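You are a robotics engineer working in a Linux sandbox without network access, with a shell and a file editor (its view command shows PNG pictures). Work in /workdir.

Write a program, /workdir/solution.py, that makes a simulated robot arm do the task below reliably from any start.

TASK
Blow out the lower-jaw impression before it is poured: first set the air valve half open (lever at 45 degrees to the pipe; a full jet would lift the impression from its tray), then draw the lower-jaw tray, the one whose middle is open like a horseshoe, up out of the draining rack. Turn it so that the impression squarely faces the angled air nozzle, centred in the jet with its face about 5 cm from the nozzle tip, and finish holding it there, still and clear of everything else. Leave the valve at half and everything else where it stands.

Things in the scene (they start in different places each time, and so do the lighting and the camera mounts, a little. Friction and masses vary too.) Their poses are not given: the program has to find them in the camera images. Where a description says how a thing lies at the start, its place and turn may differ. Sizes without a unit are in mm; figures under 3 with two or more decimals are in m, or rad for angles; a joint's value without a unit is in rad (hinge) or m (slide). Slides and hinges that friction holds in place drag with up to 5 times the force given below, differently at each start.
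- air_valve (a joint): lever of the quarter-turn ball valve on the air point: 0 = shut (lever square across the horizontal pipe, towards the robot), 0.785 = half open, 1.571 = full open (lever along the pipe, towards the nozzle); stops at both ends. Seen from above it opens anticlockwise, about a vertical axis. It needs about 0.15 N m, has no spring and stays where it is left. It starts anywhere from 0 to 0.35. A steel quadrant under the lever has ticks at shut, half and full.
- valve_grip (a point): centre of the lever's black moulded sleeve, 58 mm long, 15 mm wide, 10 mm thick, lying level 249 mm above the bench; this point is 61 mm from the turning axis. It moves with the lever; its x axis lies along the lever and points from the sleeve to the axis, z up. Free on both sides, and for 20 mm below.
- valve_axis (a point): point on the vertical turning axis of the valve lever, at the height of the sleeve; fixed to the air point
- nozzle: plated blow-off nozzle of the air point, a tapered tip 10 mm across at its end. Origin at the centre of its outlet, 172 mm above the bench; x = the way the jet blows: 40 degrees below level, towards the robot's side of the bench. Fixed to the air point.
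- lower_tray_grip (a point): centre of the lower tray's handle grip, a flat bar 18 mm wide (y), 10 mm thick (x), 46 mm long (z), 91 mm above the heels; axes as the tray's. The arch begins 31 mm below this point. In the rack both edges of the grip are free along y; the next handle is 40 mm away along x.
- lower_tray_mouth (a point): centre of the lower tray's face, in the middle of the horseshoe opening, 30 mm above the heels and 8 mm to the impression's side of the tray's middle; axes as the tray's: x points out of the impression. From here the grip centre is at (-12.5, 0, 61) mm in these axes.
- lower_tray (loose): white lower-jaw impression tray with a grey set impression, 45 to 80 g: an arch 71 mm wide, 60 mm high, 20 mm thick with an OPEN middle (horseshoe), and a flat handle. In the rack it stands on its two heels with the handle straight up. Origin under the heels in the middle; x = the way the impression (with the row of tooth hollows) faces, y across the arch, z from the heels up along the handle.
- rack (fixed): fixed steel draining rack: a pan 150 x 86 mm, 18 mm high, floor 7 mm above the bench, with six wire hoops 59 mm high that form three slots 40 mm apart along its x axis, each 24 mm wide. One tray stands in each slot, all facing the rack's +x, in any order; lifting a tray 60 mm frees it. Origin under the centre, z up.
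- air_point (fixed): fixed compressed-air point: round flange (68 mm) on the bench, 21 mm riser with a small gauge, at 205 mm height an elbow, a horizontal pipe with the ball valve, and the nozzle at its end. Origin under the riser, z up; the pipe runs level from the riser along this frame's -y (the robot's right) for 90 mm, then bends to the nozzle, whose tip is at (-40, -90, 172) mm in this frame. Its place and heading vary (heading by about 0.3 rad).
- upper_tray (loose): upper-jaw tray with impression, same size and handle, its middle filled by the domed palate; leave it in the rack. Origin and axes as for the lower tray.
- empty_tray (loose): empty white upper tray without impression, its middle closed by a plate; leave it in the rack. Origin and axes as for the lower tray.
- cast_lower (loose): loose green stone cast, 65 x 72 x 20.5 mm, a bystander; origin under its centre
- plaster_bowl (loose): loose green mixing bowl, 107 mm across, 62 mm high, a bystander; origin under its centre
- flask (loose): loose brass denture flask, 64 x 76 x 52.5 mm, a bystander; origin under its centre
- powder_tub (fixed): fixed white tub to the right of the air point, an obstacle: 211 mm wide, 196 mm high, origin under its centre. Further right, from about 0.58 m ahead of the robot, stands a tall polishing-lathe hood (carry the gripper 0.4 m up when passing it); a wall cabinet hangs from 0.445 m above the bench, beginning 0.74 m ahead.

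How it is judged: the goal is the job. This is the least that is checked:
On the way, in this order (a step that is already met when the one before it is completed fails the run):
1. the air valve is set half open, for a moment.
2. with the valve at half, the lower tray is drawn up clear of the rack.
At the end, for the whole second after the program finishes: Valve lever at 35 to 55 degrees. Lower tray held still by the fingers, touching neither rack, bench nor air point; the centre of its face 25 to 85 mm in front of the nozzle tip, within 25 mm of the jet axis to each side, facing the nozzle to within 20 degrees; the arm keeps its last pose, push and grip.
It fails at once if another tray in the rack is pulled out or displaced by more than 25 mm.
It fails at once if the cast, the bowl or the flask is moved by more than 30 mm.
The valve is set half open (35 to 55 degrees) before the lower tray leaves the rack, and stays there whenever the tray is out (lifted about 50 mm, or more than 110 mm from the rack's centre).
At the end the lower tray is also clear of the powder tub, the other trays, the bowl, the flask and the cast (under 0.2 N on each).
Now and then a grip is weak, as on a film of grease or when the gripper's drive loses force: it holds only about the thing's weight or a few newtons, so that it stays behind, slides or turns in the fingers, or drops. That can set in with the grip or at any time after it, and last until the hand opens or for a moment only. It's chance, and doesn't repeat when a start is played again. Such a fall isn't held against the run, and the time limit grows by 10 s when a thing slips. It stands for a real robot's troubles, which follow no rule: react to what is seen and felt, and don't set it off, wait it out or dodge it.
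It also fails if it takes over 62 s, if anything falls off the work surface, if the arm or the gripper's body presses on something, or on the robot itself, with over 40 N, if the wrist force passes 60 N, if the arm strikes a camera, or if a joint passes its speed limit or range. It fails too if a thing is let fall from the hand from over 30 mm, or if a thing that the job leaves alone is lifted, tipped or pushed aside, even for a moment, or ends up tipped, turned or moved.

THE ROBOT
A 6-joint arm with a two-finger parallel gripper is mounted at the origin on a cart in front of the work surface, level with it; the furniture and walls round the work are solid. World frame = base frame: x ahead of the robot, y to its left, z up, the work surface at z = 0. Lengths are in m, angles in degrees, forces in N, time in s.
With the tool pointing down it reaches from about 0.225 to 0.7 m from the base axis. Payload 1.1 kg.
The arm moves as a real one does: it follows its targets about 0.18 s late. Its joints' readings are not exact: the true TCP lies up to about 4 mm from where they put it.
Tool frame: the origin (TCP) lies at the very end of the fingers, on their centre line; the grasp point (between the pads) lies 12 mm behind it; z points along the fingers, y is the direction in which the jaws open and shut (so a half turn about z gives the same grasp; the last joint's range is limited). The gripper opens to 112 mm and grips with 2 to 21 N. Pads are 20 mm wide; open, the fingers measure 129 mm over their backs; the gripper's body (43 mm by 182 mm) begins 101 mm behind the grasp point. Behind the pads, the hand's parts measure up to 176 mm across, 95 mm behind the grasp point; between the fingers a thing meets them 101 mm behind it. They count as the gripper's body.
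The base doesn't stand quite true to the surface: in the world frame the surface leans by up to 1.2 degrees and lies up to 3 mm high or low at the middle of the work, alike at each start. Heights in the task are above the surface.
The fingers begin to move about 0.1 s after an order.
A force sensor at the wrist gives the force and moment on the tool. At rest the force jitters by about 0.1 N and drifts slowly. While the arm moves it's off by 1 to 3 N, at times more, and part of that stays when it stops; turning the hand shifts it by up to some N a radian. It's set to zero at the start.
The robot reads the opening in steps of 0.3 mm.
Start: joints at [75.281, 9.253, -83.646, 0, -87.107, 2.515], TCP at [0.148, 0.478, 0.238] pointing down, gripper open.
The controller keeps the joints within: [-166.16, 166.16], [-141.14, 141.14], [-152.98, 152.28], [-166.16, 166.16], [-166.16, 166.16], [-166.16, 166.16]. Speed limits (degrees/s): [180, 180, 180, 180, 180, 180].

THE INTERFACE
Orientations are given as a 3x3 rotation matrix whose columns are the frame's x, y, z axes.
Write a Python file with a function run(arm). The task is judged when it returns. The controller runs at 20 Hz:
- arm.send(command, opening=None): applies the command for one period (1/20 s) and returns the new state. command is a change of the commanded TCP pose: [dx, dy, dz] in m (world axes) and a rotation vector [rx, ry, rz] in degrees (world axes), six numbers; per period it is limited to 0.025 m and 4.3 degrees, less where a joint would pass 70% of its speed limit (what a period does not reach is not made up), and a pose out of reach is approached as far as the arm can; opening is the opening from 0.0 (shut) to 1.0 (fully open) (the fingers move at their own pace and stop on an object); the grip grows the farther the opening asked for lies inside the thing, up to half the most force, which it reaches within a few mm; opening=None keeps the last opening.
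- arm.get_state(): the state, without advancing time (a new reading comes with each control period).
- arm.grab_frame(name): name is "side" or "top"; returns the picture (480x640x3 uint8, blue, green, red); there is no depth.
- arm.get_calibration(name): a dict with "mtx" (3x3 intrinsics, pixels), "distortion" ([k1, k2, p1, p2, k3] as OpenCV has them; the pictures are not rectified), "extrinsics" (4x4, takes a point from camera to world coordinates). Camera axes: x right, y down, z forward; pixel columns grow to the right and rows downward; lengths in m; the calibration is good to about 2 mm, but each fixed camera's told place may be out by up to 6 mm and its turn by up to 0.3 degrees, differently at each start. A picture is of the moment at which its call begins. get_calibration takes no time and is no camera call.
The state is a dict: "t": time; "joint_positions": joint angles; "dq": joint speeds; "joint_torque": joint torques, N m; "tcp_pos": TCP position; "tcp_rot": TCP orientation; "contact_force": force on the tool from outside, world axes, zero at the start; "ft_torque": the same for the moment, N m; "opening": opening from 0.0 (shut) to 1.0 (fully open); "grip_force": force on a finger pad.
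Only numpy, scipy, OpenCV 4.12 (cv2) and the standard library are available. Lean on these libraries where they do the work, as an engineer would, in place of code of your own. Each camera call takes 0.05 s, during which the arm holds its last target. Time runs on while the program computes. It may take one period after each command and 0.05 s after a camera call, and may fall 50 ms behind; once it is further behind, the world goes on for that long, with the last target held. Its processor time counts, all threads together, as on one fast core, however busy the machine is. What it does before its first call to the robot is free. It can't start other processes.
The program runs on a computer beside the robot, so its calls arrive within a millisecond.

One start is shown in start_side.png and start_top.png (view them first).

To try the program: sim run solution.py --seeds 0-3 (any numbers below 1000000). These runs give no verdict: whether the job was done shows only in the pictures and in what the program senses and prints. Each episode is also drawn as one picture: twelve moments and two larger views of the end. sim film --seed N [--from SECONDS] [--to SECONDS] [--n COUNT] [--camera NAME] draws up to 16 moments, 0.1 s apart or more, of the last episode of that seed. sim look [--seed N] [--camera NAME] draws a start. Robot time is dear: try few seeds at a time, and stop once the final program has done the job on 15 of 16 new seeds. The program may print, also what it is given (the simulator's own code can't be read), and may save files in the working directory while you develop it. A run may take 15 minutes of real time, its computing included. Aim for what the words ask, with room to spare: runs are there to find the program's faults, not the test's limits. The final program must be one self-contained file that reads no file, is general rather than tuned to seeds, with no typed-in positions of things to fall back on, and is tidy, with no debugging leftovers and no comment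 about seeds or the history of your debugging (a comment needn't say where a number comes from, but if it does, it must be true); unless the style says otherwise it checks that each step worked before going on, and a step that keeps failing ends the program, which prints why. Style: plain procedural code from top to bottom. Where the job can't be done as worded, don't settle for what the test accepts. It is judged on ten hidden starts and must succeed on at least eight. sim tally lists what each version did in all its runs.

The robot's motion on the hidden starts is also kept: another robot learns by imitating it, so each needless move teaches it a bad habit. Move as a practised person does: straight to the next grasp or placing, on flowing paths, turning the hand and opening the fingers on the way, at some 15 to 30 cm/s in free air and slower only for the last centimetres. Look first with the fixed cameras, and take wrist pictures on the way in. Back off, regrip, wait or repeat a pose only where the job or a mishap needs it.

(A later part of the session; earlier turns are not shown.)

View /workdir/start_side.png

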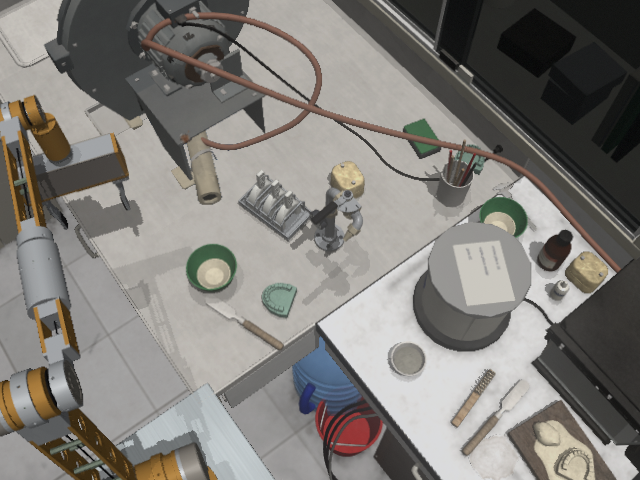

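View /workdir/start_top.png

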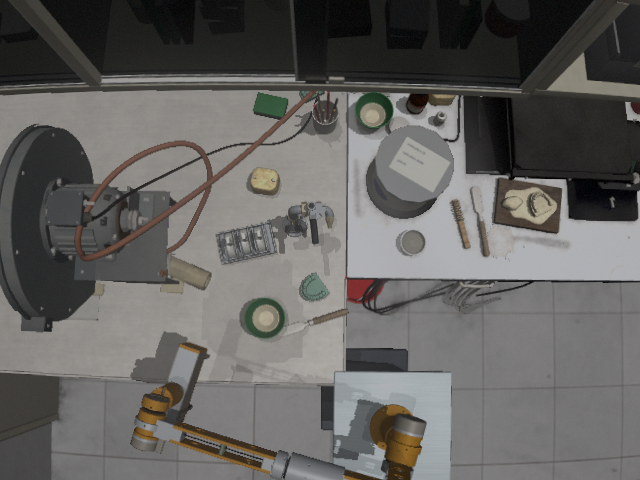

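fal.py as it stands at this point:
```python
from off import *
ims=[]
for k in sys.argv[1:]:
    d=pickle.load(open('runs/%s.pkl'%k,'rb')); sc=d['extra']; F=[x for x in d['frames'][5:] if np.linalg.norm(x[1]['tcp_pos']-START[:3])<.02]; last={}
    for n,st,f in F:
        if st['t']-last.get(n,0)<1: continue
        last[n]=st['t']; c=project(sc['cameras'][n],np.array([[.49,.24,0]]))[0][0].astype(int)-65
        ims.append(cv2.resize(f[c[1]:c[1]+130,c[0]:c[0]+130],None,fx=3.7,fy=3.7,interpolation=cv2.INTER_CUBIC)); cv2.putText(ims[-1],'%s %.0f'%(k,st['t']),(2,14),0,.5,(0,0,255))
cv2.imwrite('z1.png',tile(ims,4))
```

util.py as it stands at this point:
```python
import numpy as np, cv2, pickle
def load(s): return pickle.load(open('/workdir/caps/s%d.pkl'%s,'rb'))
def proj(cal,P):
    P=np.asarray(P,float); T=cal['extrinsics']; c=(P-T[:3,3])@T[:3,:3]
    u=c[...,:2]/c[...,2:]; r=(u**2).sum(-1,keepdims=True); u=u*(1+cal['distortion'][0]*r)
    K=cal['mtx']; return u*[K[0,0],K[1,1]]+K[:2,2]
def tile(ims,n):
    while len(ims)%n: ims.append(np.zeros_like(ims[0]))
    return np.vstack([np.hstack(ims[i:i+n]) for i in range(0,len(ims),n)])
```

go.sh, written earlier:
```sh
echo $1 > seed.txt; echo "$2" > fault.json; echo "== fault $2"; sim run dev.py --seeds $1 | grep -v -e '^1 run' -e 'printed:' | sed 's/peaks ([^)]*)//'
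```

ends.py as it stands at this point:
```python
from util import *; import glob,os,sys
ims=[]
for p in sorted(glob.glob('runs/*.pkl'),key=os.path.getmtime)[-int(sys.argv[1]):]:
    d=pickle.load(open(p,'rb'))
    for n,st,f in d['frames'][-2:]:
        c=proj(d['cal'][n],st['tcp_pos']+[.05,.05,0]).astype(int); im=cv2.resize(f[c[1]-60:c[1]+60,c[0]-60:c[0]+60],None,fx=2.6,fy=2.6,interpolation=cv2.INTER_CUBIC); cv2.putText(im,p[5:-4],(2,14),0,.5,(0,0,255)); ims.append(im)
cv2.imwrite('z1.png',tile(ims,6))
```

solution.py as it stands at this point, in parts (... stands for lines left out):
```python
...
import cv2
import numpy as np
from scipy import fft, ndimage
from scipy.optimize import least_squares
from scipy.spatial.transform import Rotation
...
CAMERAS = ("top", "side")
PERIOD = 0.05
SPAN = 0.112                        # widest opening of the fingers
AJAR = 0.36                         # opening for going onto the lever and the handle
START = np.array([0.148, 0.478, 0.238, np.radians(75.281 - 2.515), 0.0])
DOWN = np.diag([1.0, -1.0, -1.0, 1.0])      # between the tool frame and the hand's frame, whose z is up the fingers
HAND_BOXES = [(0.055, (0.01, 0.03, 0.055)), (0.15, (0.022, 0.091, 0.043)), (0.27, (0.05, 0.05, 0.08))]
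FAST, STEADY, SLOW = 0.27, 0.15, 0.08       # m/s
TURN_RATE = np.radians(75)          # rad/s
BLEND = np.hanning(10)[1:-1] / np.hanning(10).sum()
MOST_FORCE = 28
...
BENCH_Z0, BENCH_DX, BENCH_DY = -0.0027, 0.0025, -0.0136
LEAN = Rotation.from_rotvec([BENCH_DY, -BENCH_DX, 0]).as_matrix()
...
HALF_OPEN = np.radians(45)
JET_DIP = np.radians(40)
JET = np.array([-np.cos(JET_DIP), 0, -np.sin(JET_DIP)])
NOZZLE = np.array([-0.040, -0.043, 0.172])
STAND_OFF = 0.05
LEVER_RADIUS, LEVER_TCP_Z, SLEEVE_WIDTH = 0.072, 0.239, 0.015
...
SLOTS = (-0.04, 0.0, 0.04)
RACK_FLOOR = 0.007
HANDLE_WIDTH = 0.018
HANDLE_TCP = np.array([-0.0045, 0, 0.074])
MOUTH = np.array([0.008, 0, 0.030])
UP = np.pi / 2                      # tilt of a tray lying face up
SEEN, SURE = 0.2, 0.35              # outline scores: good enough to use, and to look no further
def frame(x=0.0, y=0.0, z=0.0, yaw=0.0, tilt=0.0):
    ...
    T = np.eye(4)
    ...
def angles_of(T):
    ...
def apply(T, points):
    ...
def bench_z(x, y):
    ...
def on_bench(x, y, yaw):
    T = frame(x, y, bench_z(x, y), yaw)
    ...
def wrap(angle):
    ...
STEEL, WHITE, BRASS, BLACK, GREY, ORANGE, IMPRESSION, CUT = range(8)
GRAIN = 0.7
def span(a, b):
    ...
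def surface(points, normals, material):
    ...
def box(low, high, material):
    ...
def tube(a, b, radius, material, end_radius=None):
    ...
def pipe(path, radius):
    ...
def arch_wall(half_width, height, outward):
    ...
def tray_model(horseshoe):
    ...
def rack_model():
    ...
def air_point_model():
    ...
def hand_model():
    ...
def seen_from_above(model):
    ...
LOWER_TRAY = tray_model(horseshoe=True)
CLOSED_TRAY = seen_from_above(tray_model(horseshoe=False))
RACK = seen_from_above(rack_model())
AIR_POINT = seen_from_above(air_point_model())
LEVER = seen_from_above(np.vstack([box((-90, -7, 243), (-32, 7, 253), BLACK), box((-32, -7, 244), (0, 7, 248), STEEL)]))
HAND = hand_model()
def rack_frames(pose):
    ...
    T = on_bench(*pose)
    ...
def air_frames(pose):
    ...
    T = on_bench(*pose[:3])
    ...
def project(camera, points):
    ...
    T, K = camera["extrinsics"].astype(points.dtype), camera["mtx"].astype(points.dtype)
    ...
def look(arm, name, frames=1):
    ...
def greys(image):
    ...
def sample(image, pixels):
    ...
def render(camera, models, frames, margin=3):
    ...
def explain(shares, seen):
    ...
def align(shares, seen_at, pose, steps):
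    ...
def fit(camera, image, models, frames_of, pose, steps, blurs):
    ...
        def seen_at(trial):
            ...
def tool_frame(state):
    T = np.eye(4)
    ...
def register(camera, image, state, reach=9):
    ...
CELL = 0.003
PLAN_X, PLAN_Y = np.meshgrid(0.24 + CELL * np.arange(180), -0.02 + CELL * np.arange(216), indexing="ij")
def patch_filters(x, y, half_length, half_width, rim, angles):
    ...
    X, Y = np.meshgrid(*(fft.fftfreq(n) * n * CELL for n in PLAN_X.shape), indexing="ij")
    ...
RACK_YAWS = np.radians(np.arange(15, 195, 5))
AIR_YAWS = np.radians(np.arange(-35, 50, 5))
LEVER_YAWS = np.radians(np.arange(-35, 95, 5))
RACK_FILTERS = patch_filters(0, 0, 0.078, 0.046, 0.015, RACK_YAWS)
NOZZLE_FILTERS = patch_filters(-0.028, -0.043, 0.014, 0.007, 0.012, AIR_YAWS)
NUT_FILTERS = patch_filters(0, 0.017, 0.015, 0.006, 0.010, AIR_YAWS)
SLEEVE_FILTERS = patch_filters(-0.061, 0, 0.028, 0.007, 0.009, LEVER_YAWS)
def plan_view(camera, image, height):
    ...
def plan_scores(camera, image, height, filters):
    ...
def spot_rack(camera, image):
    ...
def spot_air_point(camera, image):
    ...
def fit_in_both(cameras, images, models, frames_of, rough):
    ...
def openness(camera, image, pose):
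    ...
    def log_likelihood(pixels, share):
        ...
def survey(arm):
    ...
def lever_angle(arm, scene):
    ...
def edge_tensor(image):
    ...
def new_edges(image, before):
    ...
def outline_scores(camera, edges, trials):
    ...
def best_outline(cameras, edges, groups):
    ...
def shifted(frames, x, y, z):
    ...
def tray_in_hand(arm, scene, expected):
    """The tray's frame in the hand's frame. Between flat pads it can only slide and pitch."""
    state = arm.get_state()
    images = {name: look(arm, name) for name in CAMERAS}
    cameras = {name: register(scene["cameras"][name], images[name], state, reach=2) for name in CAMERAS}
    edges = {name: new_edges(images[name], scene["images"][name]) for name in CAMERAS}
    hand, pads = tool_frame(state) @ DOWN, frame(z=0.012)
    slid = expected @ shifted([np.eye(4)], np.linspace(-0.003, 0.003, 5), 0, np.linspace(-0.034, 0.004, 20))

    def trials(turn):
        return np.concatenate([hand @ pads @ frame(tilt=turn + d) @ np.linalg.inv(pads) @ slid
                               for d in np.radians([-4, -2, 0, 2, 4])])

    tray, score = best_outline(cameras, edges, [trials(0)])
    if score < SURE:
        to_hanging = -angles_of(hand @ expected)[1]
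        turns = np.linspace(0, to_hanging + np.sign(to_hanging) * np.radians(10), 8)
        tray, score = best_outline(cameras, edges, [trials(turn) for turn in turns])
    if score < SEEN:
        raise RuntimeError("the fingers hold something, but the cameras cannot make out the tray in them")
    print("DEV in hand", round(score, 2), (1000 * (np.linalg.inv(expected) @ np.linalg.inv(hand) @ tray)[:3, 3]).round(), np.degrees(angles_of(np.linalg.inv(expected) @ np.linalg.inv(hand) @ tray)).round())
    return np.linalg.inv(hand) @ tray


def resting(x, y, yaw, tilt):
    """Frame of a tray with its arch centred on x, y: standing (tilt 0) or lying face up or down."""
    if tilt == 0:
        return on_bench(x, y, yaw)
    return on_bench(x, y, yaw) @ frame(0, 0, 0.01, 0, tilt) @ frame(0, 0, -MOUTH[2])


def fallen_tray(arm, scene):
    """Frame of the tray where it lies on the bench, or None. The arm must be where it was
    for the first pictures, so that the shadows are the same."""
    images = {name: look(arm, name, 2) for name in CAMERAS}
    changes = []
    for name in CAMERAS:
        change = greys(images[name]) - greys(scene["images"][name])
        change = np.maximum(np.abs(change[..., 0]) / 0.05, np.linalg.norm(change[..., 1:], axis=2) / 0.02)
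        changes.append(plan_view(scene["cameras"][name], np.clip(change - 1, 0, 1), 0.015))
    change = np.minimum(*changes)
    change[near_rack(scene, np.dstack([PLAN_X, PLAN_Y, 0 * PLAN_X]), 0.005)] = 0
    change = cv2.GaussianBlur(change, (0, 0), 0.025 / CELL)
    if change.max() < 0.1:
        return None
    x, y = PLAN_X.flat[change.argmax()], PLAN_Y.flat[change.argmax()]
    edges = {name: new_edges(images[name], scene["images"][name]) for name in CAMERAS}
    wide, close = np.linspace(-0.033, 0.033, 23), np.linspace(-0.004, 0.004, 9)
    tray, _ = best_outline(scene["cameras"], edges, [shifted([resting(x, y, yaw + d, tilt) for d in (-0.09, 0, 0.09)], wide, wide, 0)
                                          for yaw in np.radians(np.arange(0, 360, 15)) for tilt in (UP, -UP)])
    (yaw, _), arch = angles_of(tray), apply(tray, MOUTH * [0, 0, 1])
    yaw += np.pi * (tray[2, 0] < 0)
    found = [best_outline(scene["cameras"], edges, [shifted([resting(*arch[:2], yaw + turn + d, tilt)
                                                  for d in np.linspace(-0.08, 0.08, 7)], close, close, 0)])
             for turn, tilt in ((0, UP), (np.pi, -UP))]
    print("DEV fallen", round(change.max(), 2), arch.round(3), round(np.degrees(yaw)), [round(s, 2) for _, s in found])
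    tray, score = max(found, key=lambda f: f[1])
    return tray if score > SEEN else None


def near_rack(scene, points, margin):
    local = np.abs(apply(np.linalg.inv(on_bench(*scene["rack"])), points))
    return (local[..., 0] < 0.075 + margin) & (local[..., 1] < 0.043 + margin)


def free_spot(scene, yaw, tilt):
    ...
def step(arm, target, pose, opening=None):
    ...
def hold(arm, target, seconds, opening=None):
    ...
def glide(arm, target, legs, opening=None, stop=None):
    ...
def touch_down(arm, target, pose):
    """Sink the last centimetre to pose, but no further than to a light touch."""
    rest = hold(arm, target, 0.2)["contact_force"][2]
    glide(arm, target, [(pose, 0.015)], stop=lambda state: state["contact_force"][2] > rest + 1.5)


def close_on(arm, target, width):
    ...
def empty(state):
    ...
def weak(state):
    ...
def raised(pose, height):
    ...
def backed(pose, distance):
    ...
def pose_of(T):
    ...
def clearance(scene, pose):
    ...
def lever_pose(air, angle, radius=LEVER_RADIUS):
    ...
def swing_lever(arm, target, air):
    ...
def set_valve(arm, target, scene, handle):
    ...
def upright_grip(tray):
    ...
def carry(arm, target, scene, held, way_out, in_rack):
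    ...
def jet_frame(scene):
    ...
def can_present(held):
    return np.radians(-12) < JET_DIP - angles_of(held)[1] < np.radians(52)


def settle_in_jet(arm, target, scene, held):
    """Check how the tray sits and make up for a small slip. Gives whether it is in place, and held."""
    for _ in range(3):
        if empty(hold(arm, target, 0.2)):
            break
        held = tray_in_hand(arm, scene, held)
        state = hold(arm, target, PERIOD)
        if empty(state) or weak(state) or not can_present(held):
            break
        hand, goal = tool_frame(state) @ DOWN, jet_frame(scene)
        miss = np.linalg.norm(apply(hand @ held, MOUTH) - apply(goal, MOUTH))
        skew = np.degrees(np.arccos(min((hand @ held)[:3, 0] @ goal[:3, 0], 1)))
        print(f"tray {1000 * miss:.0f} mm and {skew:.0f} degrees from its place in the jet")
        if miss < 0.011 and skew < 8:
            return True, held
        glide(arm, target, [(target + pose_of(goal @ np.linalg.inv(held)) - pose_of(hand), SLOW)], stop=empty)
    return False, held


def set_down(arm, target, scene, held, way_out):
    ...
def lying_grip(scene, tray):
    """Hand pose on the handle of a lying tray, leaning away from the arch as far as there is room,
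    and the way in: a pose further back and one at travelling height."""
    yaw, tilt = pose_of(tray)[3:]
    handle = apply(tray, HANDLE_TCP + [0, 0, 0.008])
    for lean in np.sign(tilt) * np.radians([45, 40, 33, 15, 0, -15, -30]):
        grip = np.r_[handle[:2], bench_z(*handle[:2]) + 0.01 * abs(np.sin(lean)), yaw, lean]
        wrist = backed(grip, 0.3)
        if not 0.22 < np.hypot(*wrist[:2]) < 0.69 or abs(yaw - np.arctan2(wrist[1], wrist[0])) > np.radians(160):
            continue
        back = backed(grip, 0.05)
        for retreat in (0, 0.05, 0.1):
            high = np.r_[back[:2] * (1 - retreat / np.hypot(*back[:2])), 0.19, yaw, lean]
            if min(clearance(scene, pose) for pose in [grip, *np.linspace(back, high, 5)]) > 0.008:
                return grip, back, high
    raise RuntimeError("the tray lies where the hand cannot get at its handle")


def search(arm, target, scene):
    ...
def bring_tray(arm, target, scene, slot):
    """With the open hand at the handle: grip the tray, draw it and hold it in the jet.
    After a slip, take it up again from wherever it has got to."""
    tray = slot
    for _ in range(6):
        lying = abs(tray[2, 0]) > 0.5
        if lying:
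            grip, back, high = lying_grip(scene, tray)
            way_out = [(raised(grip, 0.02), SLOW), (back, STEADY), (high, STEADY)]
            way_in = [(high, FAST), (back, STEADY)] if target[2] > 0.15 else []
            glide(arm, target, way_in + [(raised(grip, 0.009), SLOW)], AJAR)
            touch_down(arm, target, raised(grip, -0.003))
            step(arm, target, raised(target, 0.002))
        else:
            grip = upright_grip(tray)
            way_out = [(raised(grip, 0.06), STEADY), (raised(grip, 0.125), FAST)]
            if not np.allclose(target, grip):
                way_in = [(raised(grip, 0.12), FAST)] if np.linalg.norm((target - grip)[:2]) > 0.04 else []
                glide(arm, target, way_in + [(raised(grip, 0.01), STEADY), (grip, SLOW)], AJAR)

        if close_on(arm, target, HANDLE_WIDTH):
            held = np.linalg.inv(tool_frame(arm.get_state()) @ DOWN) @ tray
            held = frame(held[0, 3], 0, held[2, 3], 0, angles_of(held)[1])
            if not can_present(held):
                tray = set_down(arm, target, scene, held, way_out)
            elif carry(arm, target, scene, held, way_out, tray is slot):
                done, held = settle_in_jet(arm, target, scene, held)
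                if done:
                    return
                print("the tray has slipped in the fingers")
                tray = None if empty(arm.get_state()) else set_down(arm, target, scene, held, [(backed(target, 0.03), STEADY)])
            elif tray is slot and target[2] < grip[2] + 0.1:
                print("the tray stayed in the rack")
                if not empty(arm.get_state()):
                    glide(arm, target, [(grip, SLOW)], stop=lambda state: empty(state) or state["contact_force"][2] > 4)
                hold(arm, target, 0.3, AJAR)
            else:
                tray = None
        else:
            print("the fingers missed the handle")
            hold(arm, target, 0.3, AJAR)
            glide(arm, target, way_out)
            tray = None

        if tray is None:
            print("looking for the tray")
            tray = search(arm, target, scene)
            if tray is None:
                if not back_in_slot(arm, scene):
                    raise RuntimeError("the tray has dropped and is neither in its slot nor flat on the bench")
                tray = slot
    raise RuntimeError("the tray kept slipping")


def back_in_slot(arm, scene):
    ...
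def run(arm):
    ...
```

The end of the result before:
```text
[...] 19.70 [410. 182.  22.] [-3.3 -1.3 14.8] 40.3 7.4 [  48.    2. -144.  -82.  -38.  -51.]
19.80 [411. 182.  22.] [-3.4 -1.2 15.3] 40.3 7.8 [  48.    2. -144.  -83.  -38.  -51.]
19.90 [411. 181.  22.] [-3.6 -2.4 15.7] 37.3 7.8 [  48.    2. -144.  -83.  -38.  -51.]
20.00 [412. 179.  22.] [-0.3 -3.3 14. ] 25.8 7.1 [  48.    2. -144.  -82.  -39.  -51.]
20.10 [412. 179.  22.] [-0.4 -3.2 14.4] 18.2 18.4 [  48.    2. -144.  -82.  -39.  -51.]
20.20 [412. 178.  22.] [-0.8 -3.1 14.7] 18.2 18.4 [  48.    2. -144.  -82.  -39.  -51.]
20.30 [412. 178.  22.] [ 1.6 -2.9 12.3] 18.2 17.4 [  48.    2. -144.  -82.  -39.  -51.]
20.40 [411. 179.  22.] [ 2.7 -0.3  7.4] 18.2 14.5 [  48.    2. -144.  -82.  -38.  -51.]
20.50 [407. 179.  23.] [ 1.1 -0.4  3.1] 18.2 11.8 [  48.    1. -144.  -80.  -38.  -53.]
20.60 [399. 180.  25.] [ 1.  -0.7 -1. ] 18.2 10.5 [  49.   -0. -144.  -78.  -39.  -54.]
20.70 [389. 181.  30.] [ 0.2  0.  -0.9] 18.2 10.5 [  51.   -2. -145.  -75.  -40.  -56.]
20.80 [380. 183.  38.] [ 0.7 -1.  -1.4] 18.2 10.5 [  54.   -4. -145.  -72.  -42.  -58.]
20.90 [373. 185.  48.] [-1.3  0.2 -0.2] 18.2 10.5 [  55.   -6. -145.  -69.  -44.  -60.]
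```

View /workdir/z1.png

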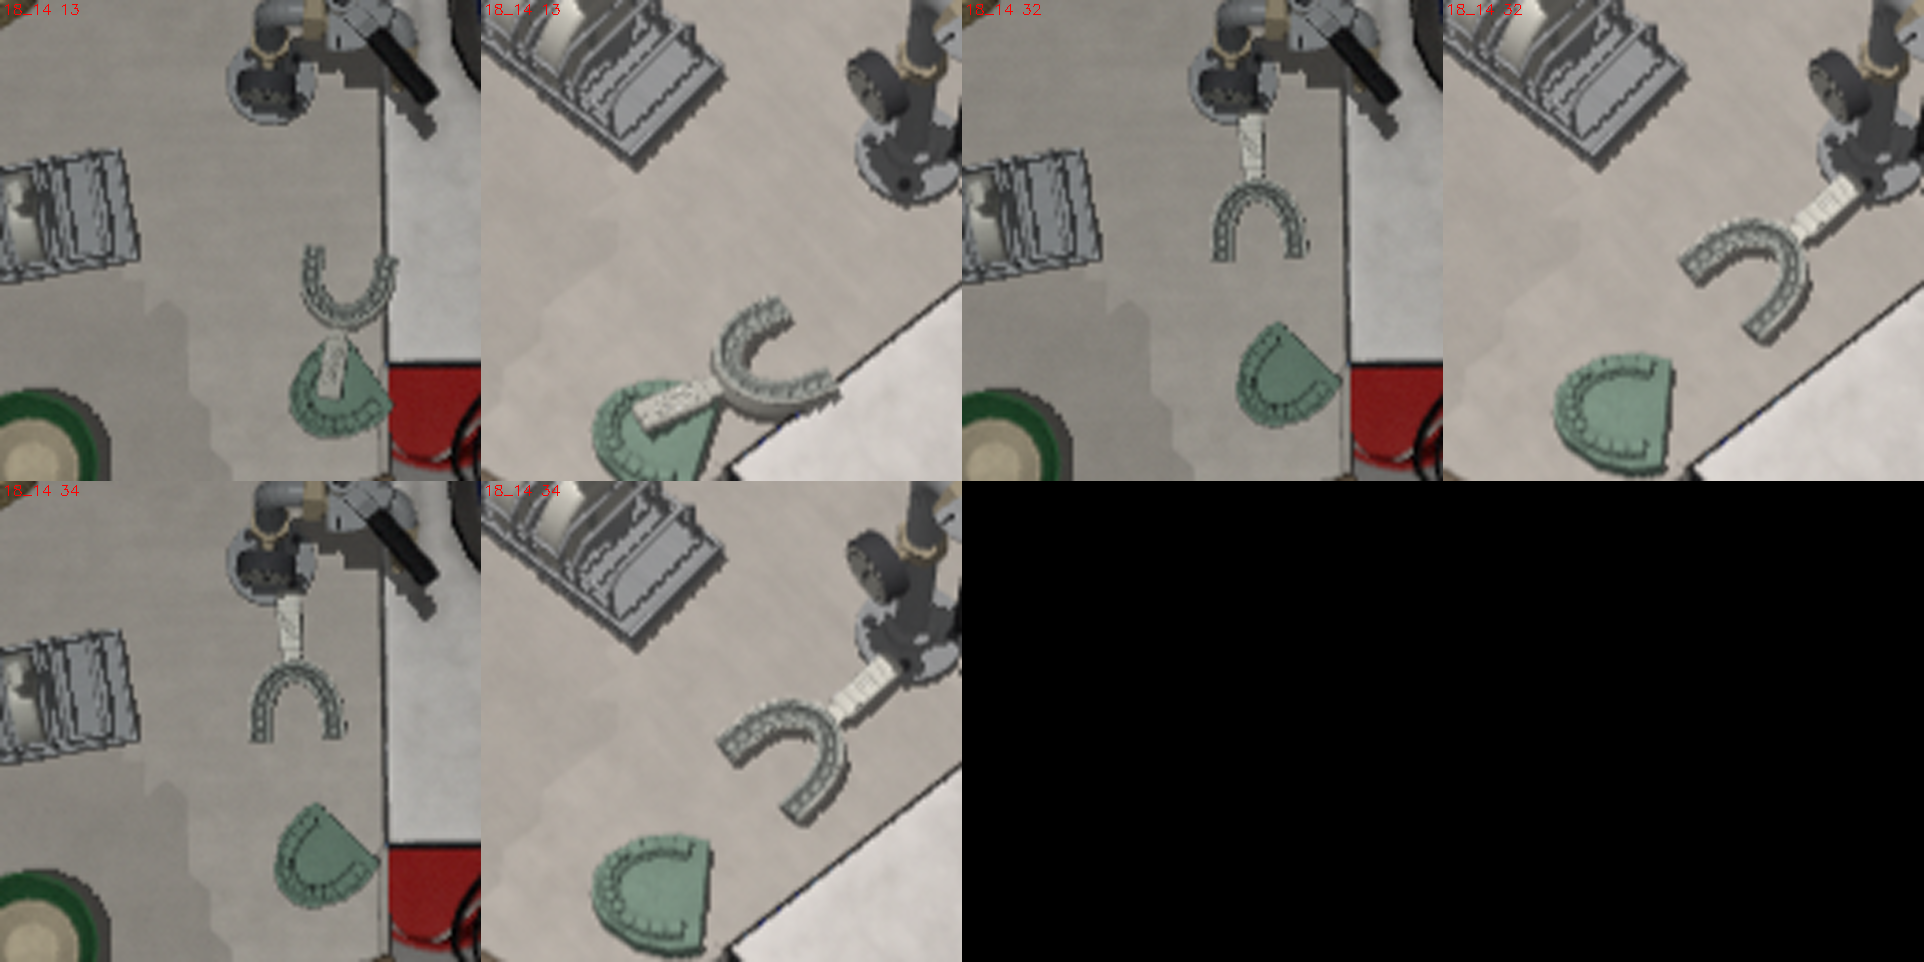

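```bash
cd /workdir; python3 - <<'E'
s=open('part2.py').read()
a=s.index('def resting('); b=s.index('def fallen_tray')
s=s[:a]+'''def resting(x, y, yaw, tilt, propped=0.0):
    """Frame of a tray with its arch centred on x, y: standing (tilt 0), or lying face up or down
    with its handle (or, if negative, its heels) propped up by some angle."""
    if tilt == 0:
        return on_bench(x, y, yaw)
    heels = np.sign(tilt) * MOUTH[2], 0, 0.01 + max(-0.11 * np.sin(propped), 0)
    return on_bench(x, y, yaw) @ frame(*heels, 0, tilt - np.sign(tilt) * propped)


def impression_shows(camera, image, tray):
    """How much darker than the handle the arch of a lying tray is: the impression is grey, the back white."""
    drawn = render(camera, [LOWER_TRAY], [tray])
    light, shares = sample(image, drawn["pixels"])[:, 0], drawn["shares"]
    handle = (shares[:, 2 + 2 * WHITE] > 0.7) & (drawn["point"][:, 2] > 0.068)
    return np.median(light[handle]) - np.median(light[shares[:, 1 + 2 * IMPRESSION] > 0.7])


'''+s[b:]
a=s.index('    edges = {name: new_edges(images[name], scene["images"][name]) for name in CAMERAS}\n    wide'); b=s.index('def near_rack')
s=s[:a]+'''    edges = {name: new_edges(images[name], scene["images"][name]) for name in CAMERAS}
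    wide, close = np.linspace(-0.036, 0.036, 25), np.linspace(-0.006, 0.006, 9)
    tray, _ = best_outline(cameras, edges, [shifted([resting(x, y, yaw + d, UP, 0.05) for d in (-0.09, 0, 0.09)], wide, wide, 0)
                                            for yaw in np.radians(np.arange(0, 360, 15))])
    (x, y, _), yaw, tilt = apply(tray, MOUTH * [0, 0, 1]), angles_of(tray)[0], UP
    print("DEV grey", [round(impression_shows(cameras[name], images[name], tray), 2) for name in CAMERAS])
    if np.mean([impression_shows(cameras[name], images[name], tray) for name in CAMERAS]) < 0.1:
        yaw, tilt = yaw + np.pi, -UP
    tray, score = best_outline(cameras, edges, [
        shifted([resting(x, y, yaw + d, tilt, propped) for d in np.linspace(-0.1, 0.1, 9)], close, close, 0)
        for propped in np.radians([-10, 0, 7, 14, 21, 28])])
    print("DEV fallen", round(change.max(), 2), tray[:3, 3].round(3), np.degrees(angles_of(tray)).round(), round(score, 2))
    return tray if score > SURE else None


'''+s[b:]
s=s.replace('''    images = {name: look(arm, name, 2) for name in CAMERAS}
    changes = []''','''    cameras, images = scene["cameras"], {name: look(arm, name, 2) for name in CAMERAS}
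    changes = []''').replace('plan_view(scene["cameras"][name], np.clip','plan_view(cameras[name], np.clip')
s=s.replace('''    if score < SEEN:
        raise RuntimeError("the fingers hold something, but the cameras cannot make out the tray in them")
''','').replace("    return np.linalg.inv(hand) @ tray\n","    return np.linalg.inv(hand) @ tray if score > SEEN else None\n").replace('''hand's frame. Between flat pads it can only slide and pitch."""''','''hand's frame, or None. Between flat pads it can only slide and pitch."""''')
s=s.replace('''        held = tray_in_hand(arm, scene, held)
        state = hold(arm, target, PERIOD)
''','''        seen = tray_in_hand(arm, scene, held)
        if seen is None:
            continue
        held, state = seen, hold(arm, target, PERIOD)
''')
s=s.replace('''    glide(arm, target, [(pose, 0.015)], stop=lambda state: state["contact_force"][2] > rest + 1.5)
''','''    if not glide(arm, target, [(pose, 0.015)], stop=lambda state: state["contact_force"][2] > rest + 1.5):
        step(arm, target, raised(target, 0.003))
''').replace('"""Sink the last centimetre to pose','"""Sink the last centimetres to pose')
s=s.replace('''    handle = apply(tray, HANDLE_TCP + [0, 0, 0.008])
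    for lean in np.sign(tilt) * np.radians([45, 40, 33, 15, 0, -15, -30]):
        grip = np.r_[handle[:2], bench_z(*handle[:2]) + 0.01 * abs(np.sin(lean)), yaw, lean]
''','''    x, y, z = apply(tray, HANDLE_TCP + [0, 0, 0.004])
    for lean in np.sign(tilt) * np.radians([45, 40, 33, 15, 0, -15, -30]):
        grip = np.array([x, y, max(z - 0.008, bench_z(x, y) + 0.01 * abs(np.sin(lean))), yaw, lean])
''')
s=s.replace('''            glide(arm, target, way_in + [(raised(grip, 0.009), SLOW)], AJAR)
            touch_down(arm, target, raised(grip, -0.003))
            step(arm, target, raised(target, 0.002))
''','''            glide(arm, target, way_in + [(raised(grip, 0.015), SLOW)], AJAR)
            touch_down(arm, target, raised(grip, -0.003))
''')
open('part2.py','w').write(s)
E
sed -i 's/\*\* 0.75/** 0.8/; s/(8 \/ 3)/2.5/g' part1.py; cat part1.py part2.py > solution.py
bash go.sh 17 '[2.0,9,18.1]'; bash go.sh 19 '[2.6,0.4,22]'; bash go.sh 20 '[1.4,0.4,22]'; bash go.sh 21 '[1.0,0.4,22]'; python3 fal.py $(ls -t runs | head -4 | sed 's/.pkl//')
```

View /workdir/z1.png

```text
== fault [2.0,9,18.1]
seed 17: ran (34.76 s, 3.11 s of it while the program computed)
  : {'wrist_N': 10.25, 'joint_speed': 0.73}
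    valve at 44 degrees
    DEV in hand 0.06 [-23.  -0. -15.] [ -0. -11.]
    DEV in hand 0.06 [-87.   0.  -2.] [  0. -45.]
    DEV in hand 0.06 [ 9.  0. -1.] [0. 4.]
    the tray has slipped in the fingers
    the fingers missed the handle
    looking for the tray
    DEV grey [np.float64(0.42), np.float64(0.43)]
    DEV fallen 0.42 [0.55  0.199 0.006] [35. 90.] 0.63
    DEV in hand 0.23 [-16.   0.  -5.] [ -0. -11.]
    tray 19 mm and 8 degrees from its place in the jet
    DEV in hand 0.2 [-41.  -0. -17.] [ -0. -21.]
    tray 38 mm and 21 degrees from its place in the jet
    DEV in hand 0.25 [-7. -0.  4.] [-0. -5.]
    tray 6 mm and 5 degrees from its place in the jet
    holding the lower tray in the jet
    log 17_16
seed 17 drawn, picture: /workdir/pics/film_74_17.png
== fault [2.6,0.4,22]
seed 19: ran (35.81 s, 3.06 s of it while the program computed)
  : {'wrist_N': 6.72, 'joint_speed': 0.69}
    valve at 44 degrees
    DEV in hand 0.13 [-19.   0.   5.] [  0. -11.]
    DEV in hand 0.06 [-5.  0. -6.] [ 0. -4.]
    the tray has slipped in the fingers
    looking for the tray
    DEV grey [np.float64(0.44), np.float64(0.44)]
    DEV fallen 0.38 [0.549 0.2   0.006] [-8. 90.] 0.66
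    DEV in hand 0.16 [-10.   0.  -7.] [ 0. -4.]
    DEV in hand 0.17 [-10.   0.  -3.] [ 0. -5.]
    DEV in hand 0.17 [-8. -0. -3.] [-0. -4.]
    the tray has slipped in the fingers
    DEV in hand 0.42 [-6.  0. -2.] [-0. -2.]
    tray 4 mm and 3 degrees from its place in the jet
    holding the lower tray in the jet
    log 19_17
seed 19 drawn, picture: /workdir/pics/film_75_19.png
== fault [1.4,0.4,22]
seed 20: ran (55.37 s, 5.02 s of it while the program computed)
  : {'wrist_N': 8.27, 'joint_speed': 0.67}
    valve at 45 degrees
    looking for the tray
    DEV grey [np.float64(0.49), np.float64(0.28)]
    DEV fallen 0.48 [0.396 0.283 0.004] [-0. 90.] 0.68
    DEV in hand 0.2 [-13.   0.  -2.] [  0. -10.]
    tray 8 mm and 10 degrees from its place in the jet
    DEV in hand 0.28 [-46.  -0. -24.] [ -0. -23.]
    tray 46 mm and 23 degrees from its place in the jet
    DEV in hand 0.27 [-61.   0.   2.] [  0. -25.]
    the tray has slipped in the fingers
    the fingers missed the handle
    looking for the tray
    DEV grey [np.float64(0.49), np.float64(0.27)]
    DEV fallen 0.6 [0.516 0.188 0.006] [ 1. 83.] 0.63
    DEV in hand 0.17 [-35.   0.   3.] [ -0. -22.]
    DEV in hand 0.15 [-29.   0.   8.] [  0. -18.]
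    DEV in hand 0.14 [-33.   0.   9.] [ -0. -22.]
    the tray has slipped in the fingers
    DEV in hand 0.45 [-2.  0. -6.] [-0.  0.]
    tray 5 mm and 0 degrees from its place in the jet
    holding the lower tray in the jet
    log 20_18
seed 20 drawn, picture: /workdir/pics/film_76_20.png
== fault [1.0,0.4,22]
seed 21: ran (15.35 s, 2.05 s of it while the program computed)
  : {'wrist_N': 13.13, 'joint_speed': 0.38}
    valve at 46 degrees
    looking for the tray
    DEV grey [np.float64(-0.0), np.float64(-0.2)]
    DEV fallen 0.42 [0.598 0.312 0.005] [-41. -68.] 0.22
    DEV slot 0.43
    stopped: the tray has dropped and is neither in its slot nor flat on the bench
    log 21_19
seed 21 drawn, picture: /workdir/pics/film_77_21.png
```

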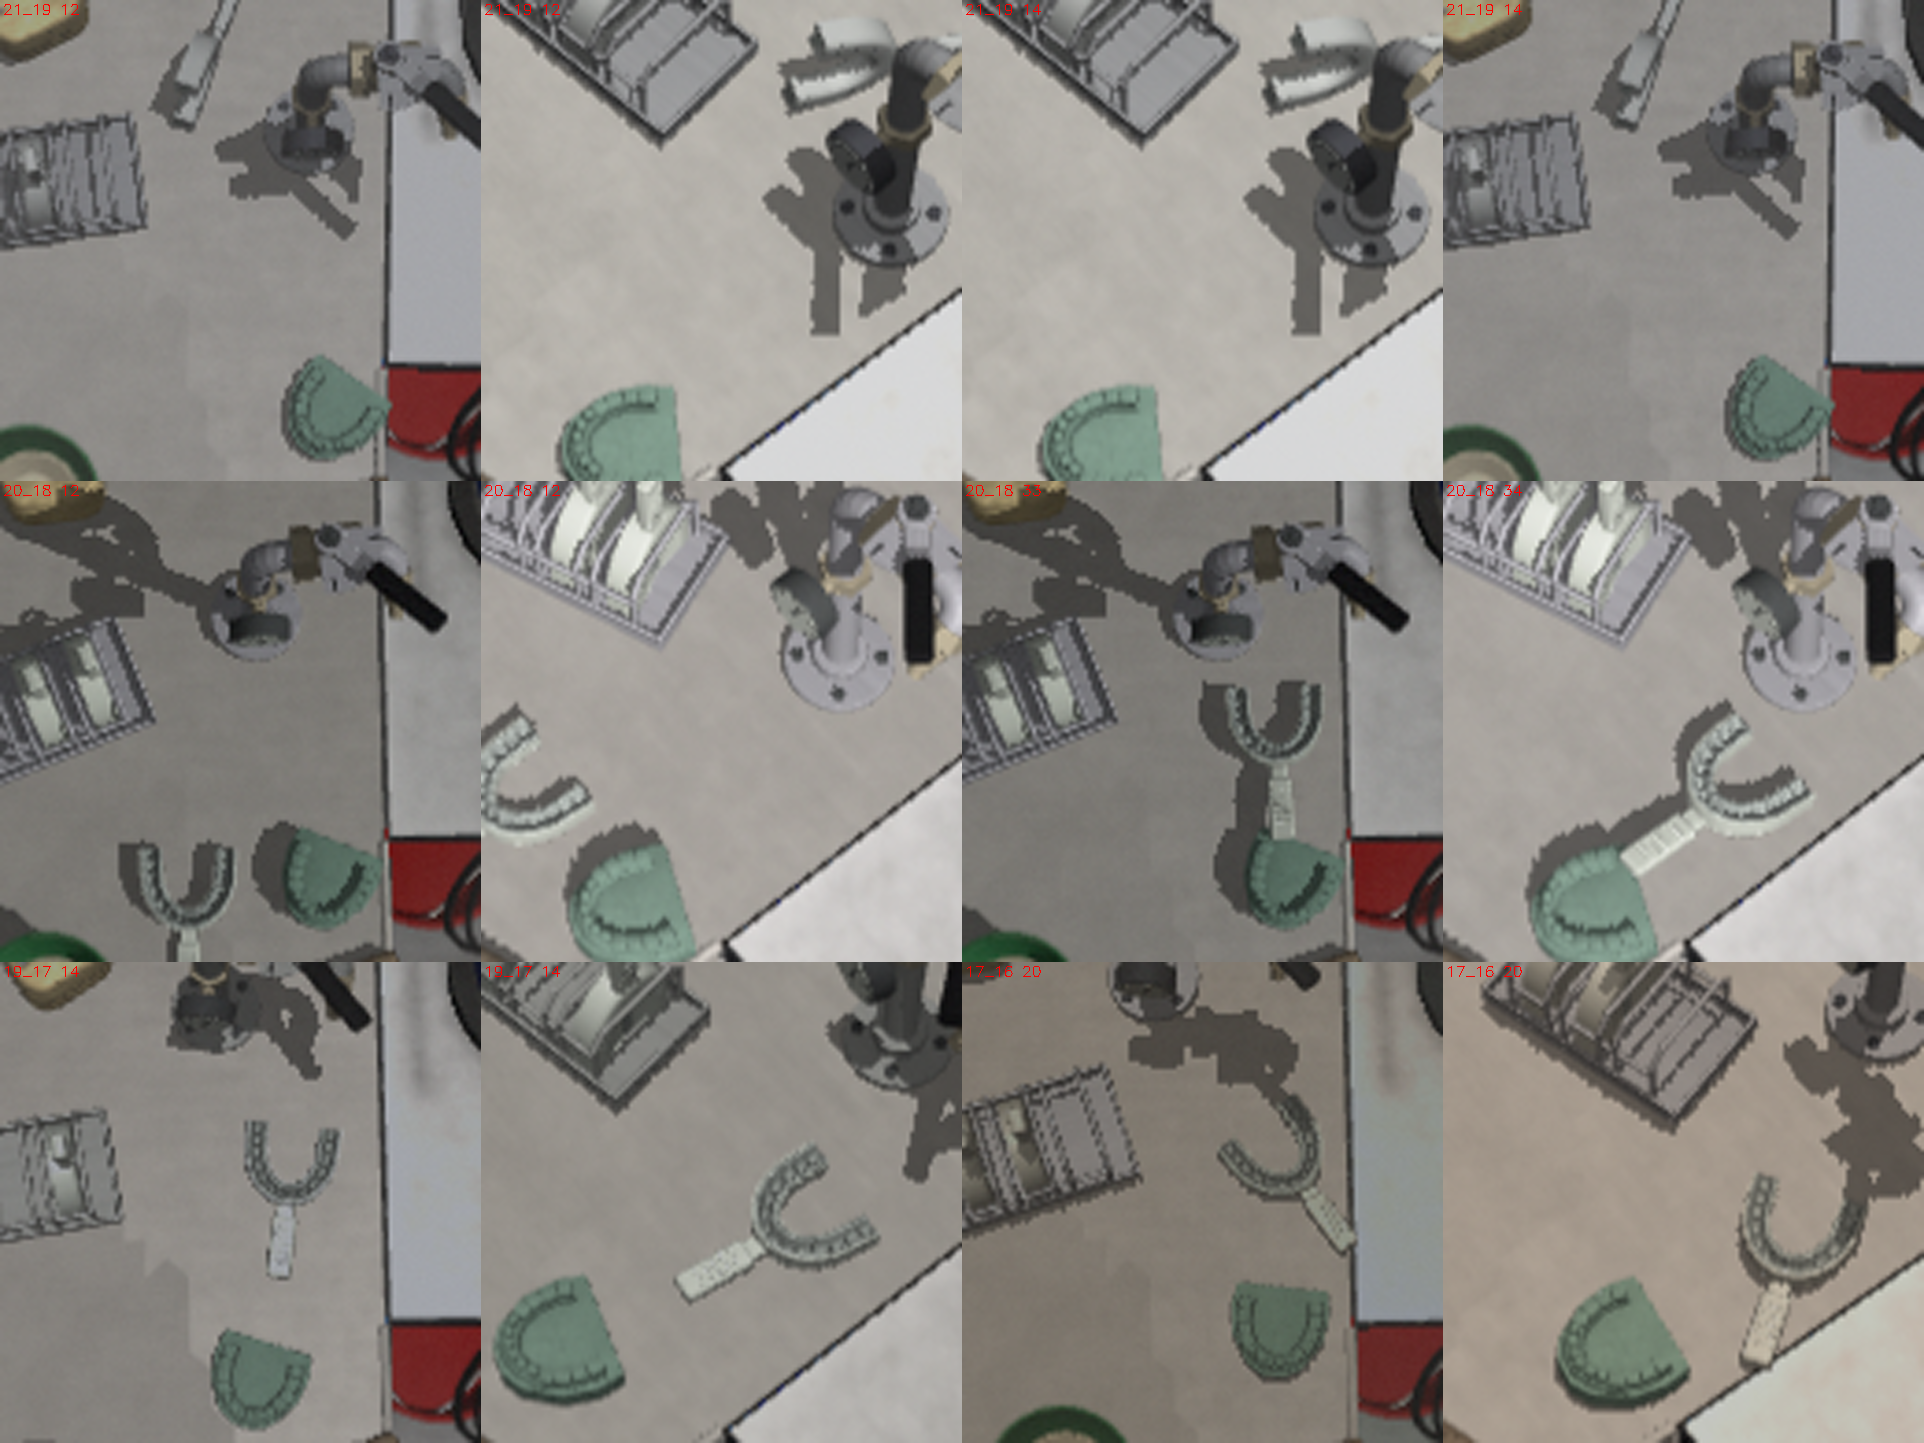

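```bash
cd /workdir; python3 - <<'E'
s=open('part2.py').read()
s=s.replace('''    return np.radians(-12) < JET_DIP''','''    """Whether the tray can go into the jet with the hand within reach and not hiding it from the cameras."""
    return np.radians(25) < JET_DIP''')
s=s.replace("miss < 0.011 and skew < 8","miss < 0.013 and skew < 8")
open('part2.py','w').write(s)
E
cat part1.py part2.py > solution.py
bash go.sh 22 '[2.0,9,18.0]'; bash go.sh 23 '[2.5,0.1,18.25]'; bash go.sh 24 '[0.75,0.4,22]'; bash go.sh 18 '[2.0,0.4,22]'; python3 -c "
from util import *; import glob,os
for p in sorted(glob.glob('runs/*.pkl'),key=os.path.getmtime)[-4:-2]:
  d=pickle.load(open(p,'rb'));print([round(st['grip_force'],1) for c,o,st in d['log'] if 9.5<st['t']<12])
"; python3 ends.py 4
```

View /workdir/z1.png

```text
== fault [2.0,9,18.0]
seed 22: ran (19.7 s, 0.55 s of it while the program computed)
  : {'wrist_N': 9.75, 'joint_speed': 0.68}
    valve at 44 degrees
    DEV in hand 0.4 [-2.  0. -2.] [ 0. -2.]
    the tray has slipped in the fingers
    DEV in hand 0.41 [-2.  0. -6.] [-0. -2.]
    tray 5 mm and 2 degrees from its place in the jet
    holding the lower tray in the jet
    log 22_20
seed 22 drawn, picture: /workdir/pics/film_78_22.png
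== fault [2.5,0.1,18.25]
seed 23: ran (12.06 s, 0.51 s of it while the program computed)
  : {'wrist_N': 5.19, 'joint_speed': 0.68}
    valve at 44 degrees
    DEV in hand 0.41 [-3.  0. -4.] [ 0. -2.]
    tray 3 mm and 2 degrees from its place in the jet
    holding the lower tray in the jet
    log 23_21
seed 23 drawn, picture: /workdir/pics/film_79_23.png
== fault [0.75,0.4,22]
seed 24: ran (15.25 s, 2.0 s of it while the program computed)
  : {'wrist_N': 11.24, 'joint_speed': 0.37}
    valve at 45 degrees
    looking for the tray
    DEV grey [np.float64(0.33), np.float64(0.42)]
    DEV fallen 0.43 [0.619 0.453 0.003] [-27.  83.] 0.55
    stopped: the tray lies where the hand cannot get at its handle
    log 24_22
seed 24 drawn, picture: /workdir/pics/film_80_24.png
== fault [2.0,0.4,22]
seed 18: ran (30.68 s, 2.08 s of it while the program computed)
  : {'wrist_N': 6.5, 'joint_speed': 0.7}
    valve at 41 degrees
    the tray has slipped in the fingers
    looking for the tray
    DEV grey [np.float64(0.35), np.float64(0.18)]
    DEV fallen 0.41 [0.483 0.155 0.006] [-10.  76.] 0.58
    DEV in hand 0.47 [-0. -0. -8.] [ 0. -2.]
    tray 3 mm and 2 degrees from its place in the jet
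    holding the lower tray in the jet
    log 18_23
seed 18 drawn, picture: /workdir/pics/film_81_18.png
[10.5, 10.5, 10.5, 10.5, 10.5, 10.5, 10.5, 10.5, 10.5, 10.5, 10.5, 10.5, 10.5, 5.4, 3.3, 3.1, 3.1, 3.1, 3.1, 3.1, 3.1, 3.1, 3.1, 3.1, 3.1, 3.1, 3.1, 3.1, 3.1, 3.1, 3.1, 3.1, 3.1, 3.1, 3.1, 3.1, 3.1, 3.1, 3.1, 3.1, 3.1, 3.1, 3.1, 3.1, 3.1]
[10.5, 10.5, 10.5, 10.5, 10.5, 10.5, 10.5, 10.5, 10.5, 10.5, 10.5, 10.5, 10.5, 10.5, 10.5, 10.5, 10.5, 10.5, 10.5]
```

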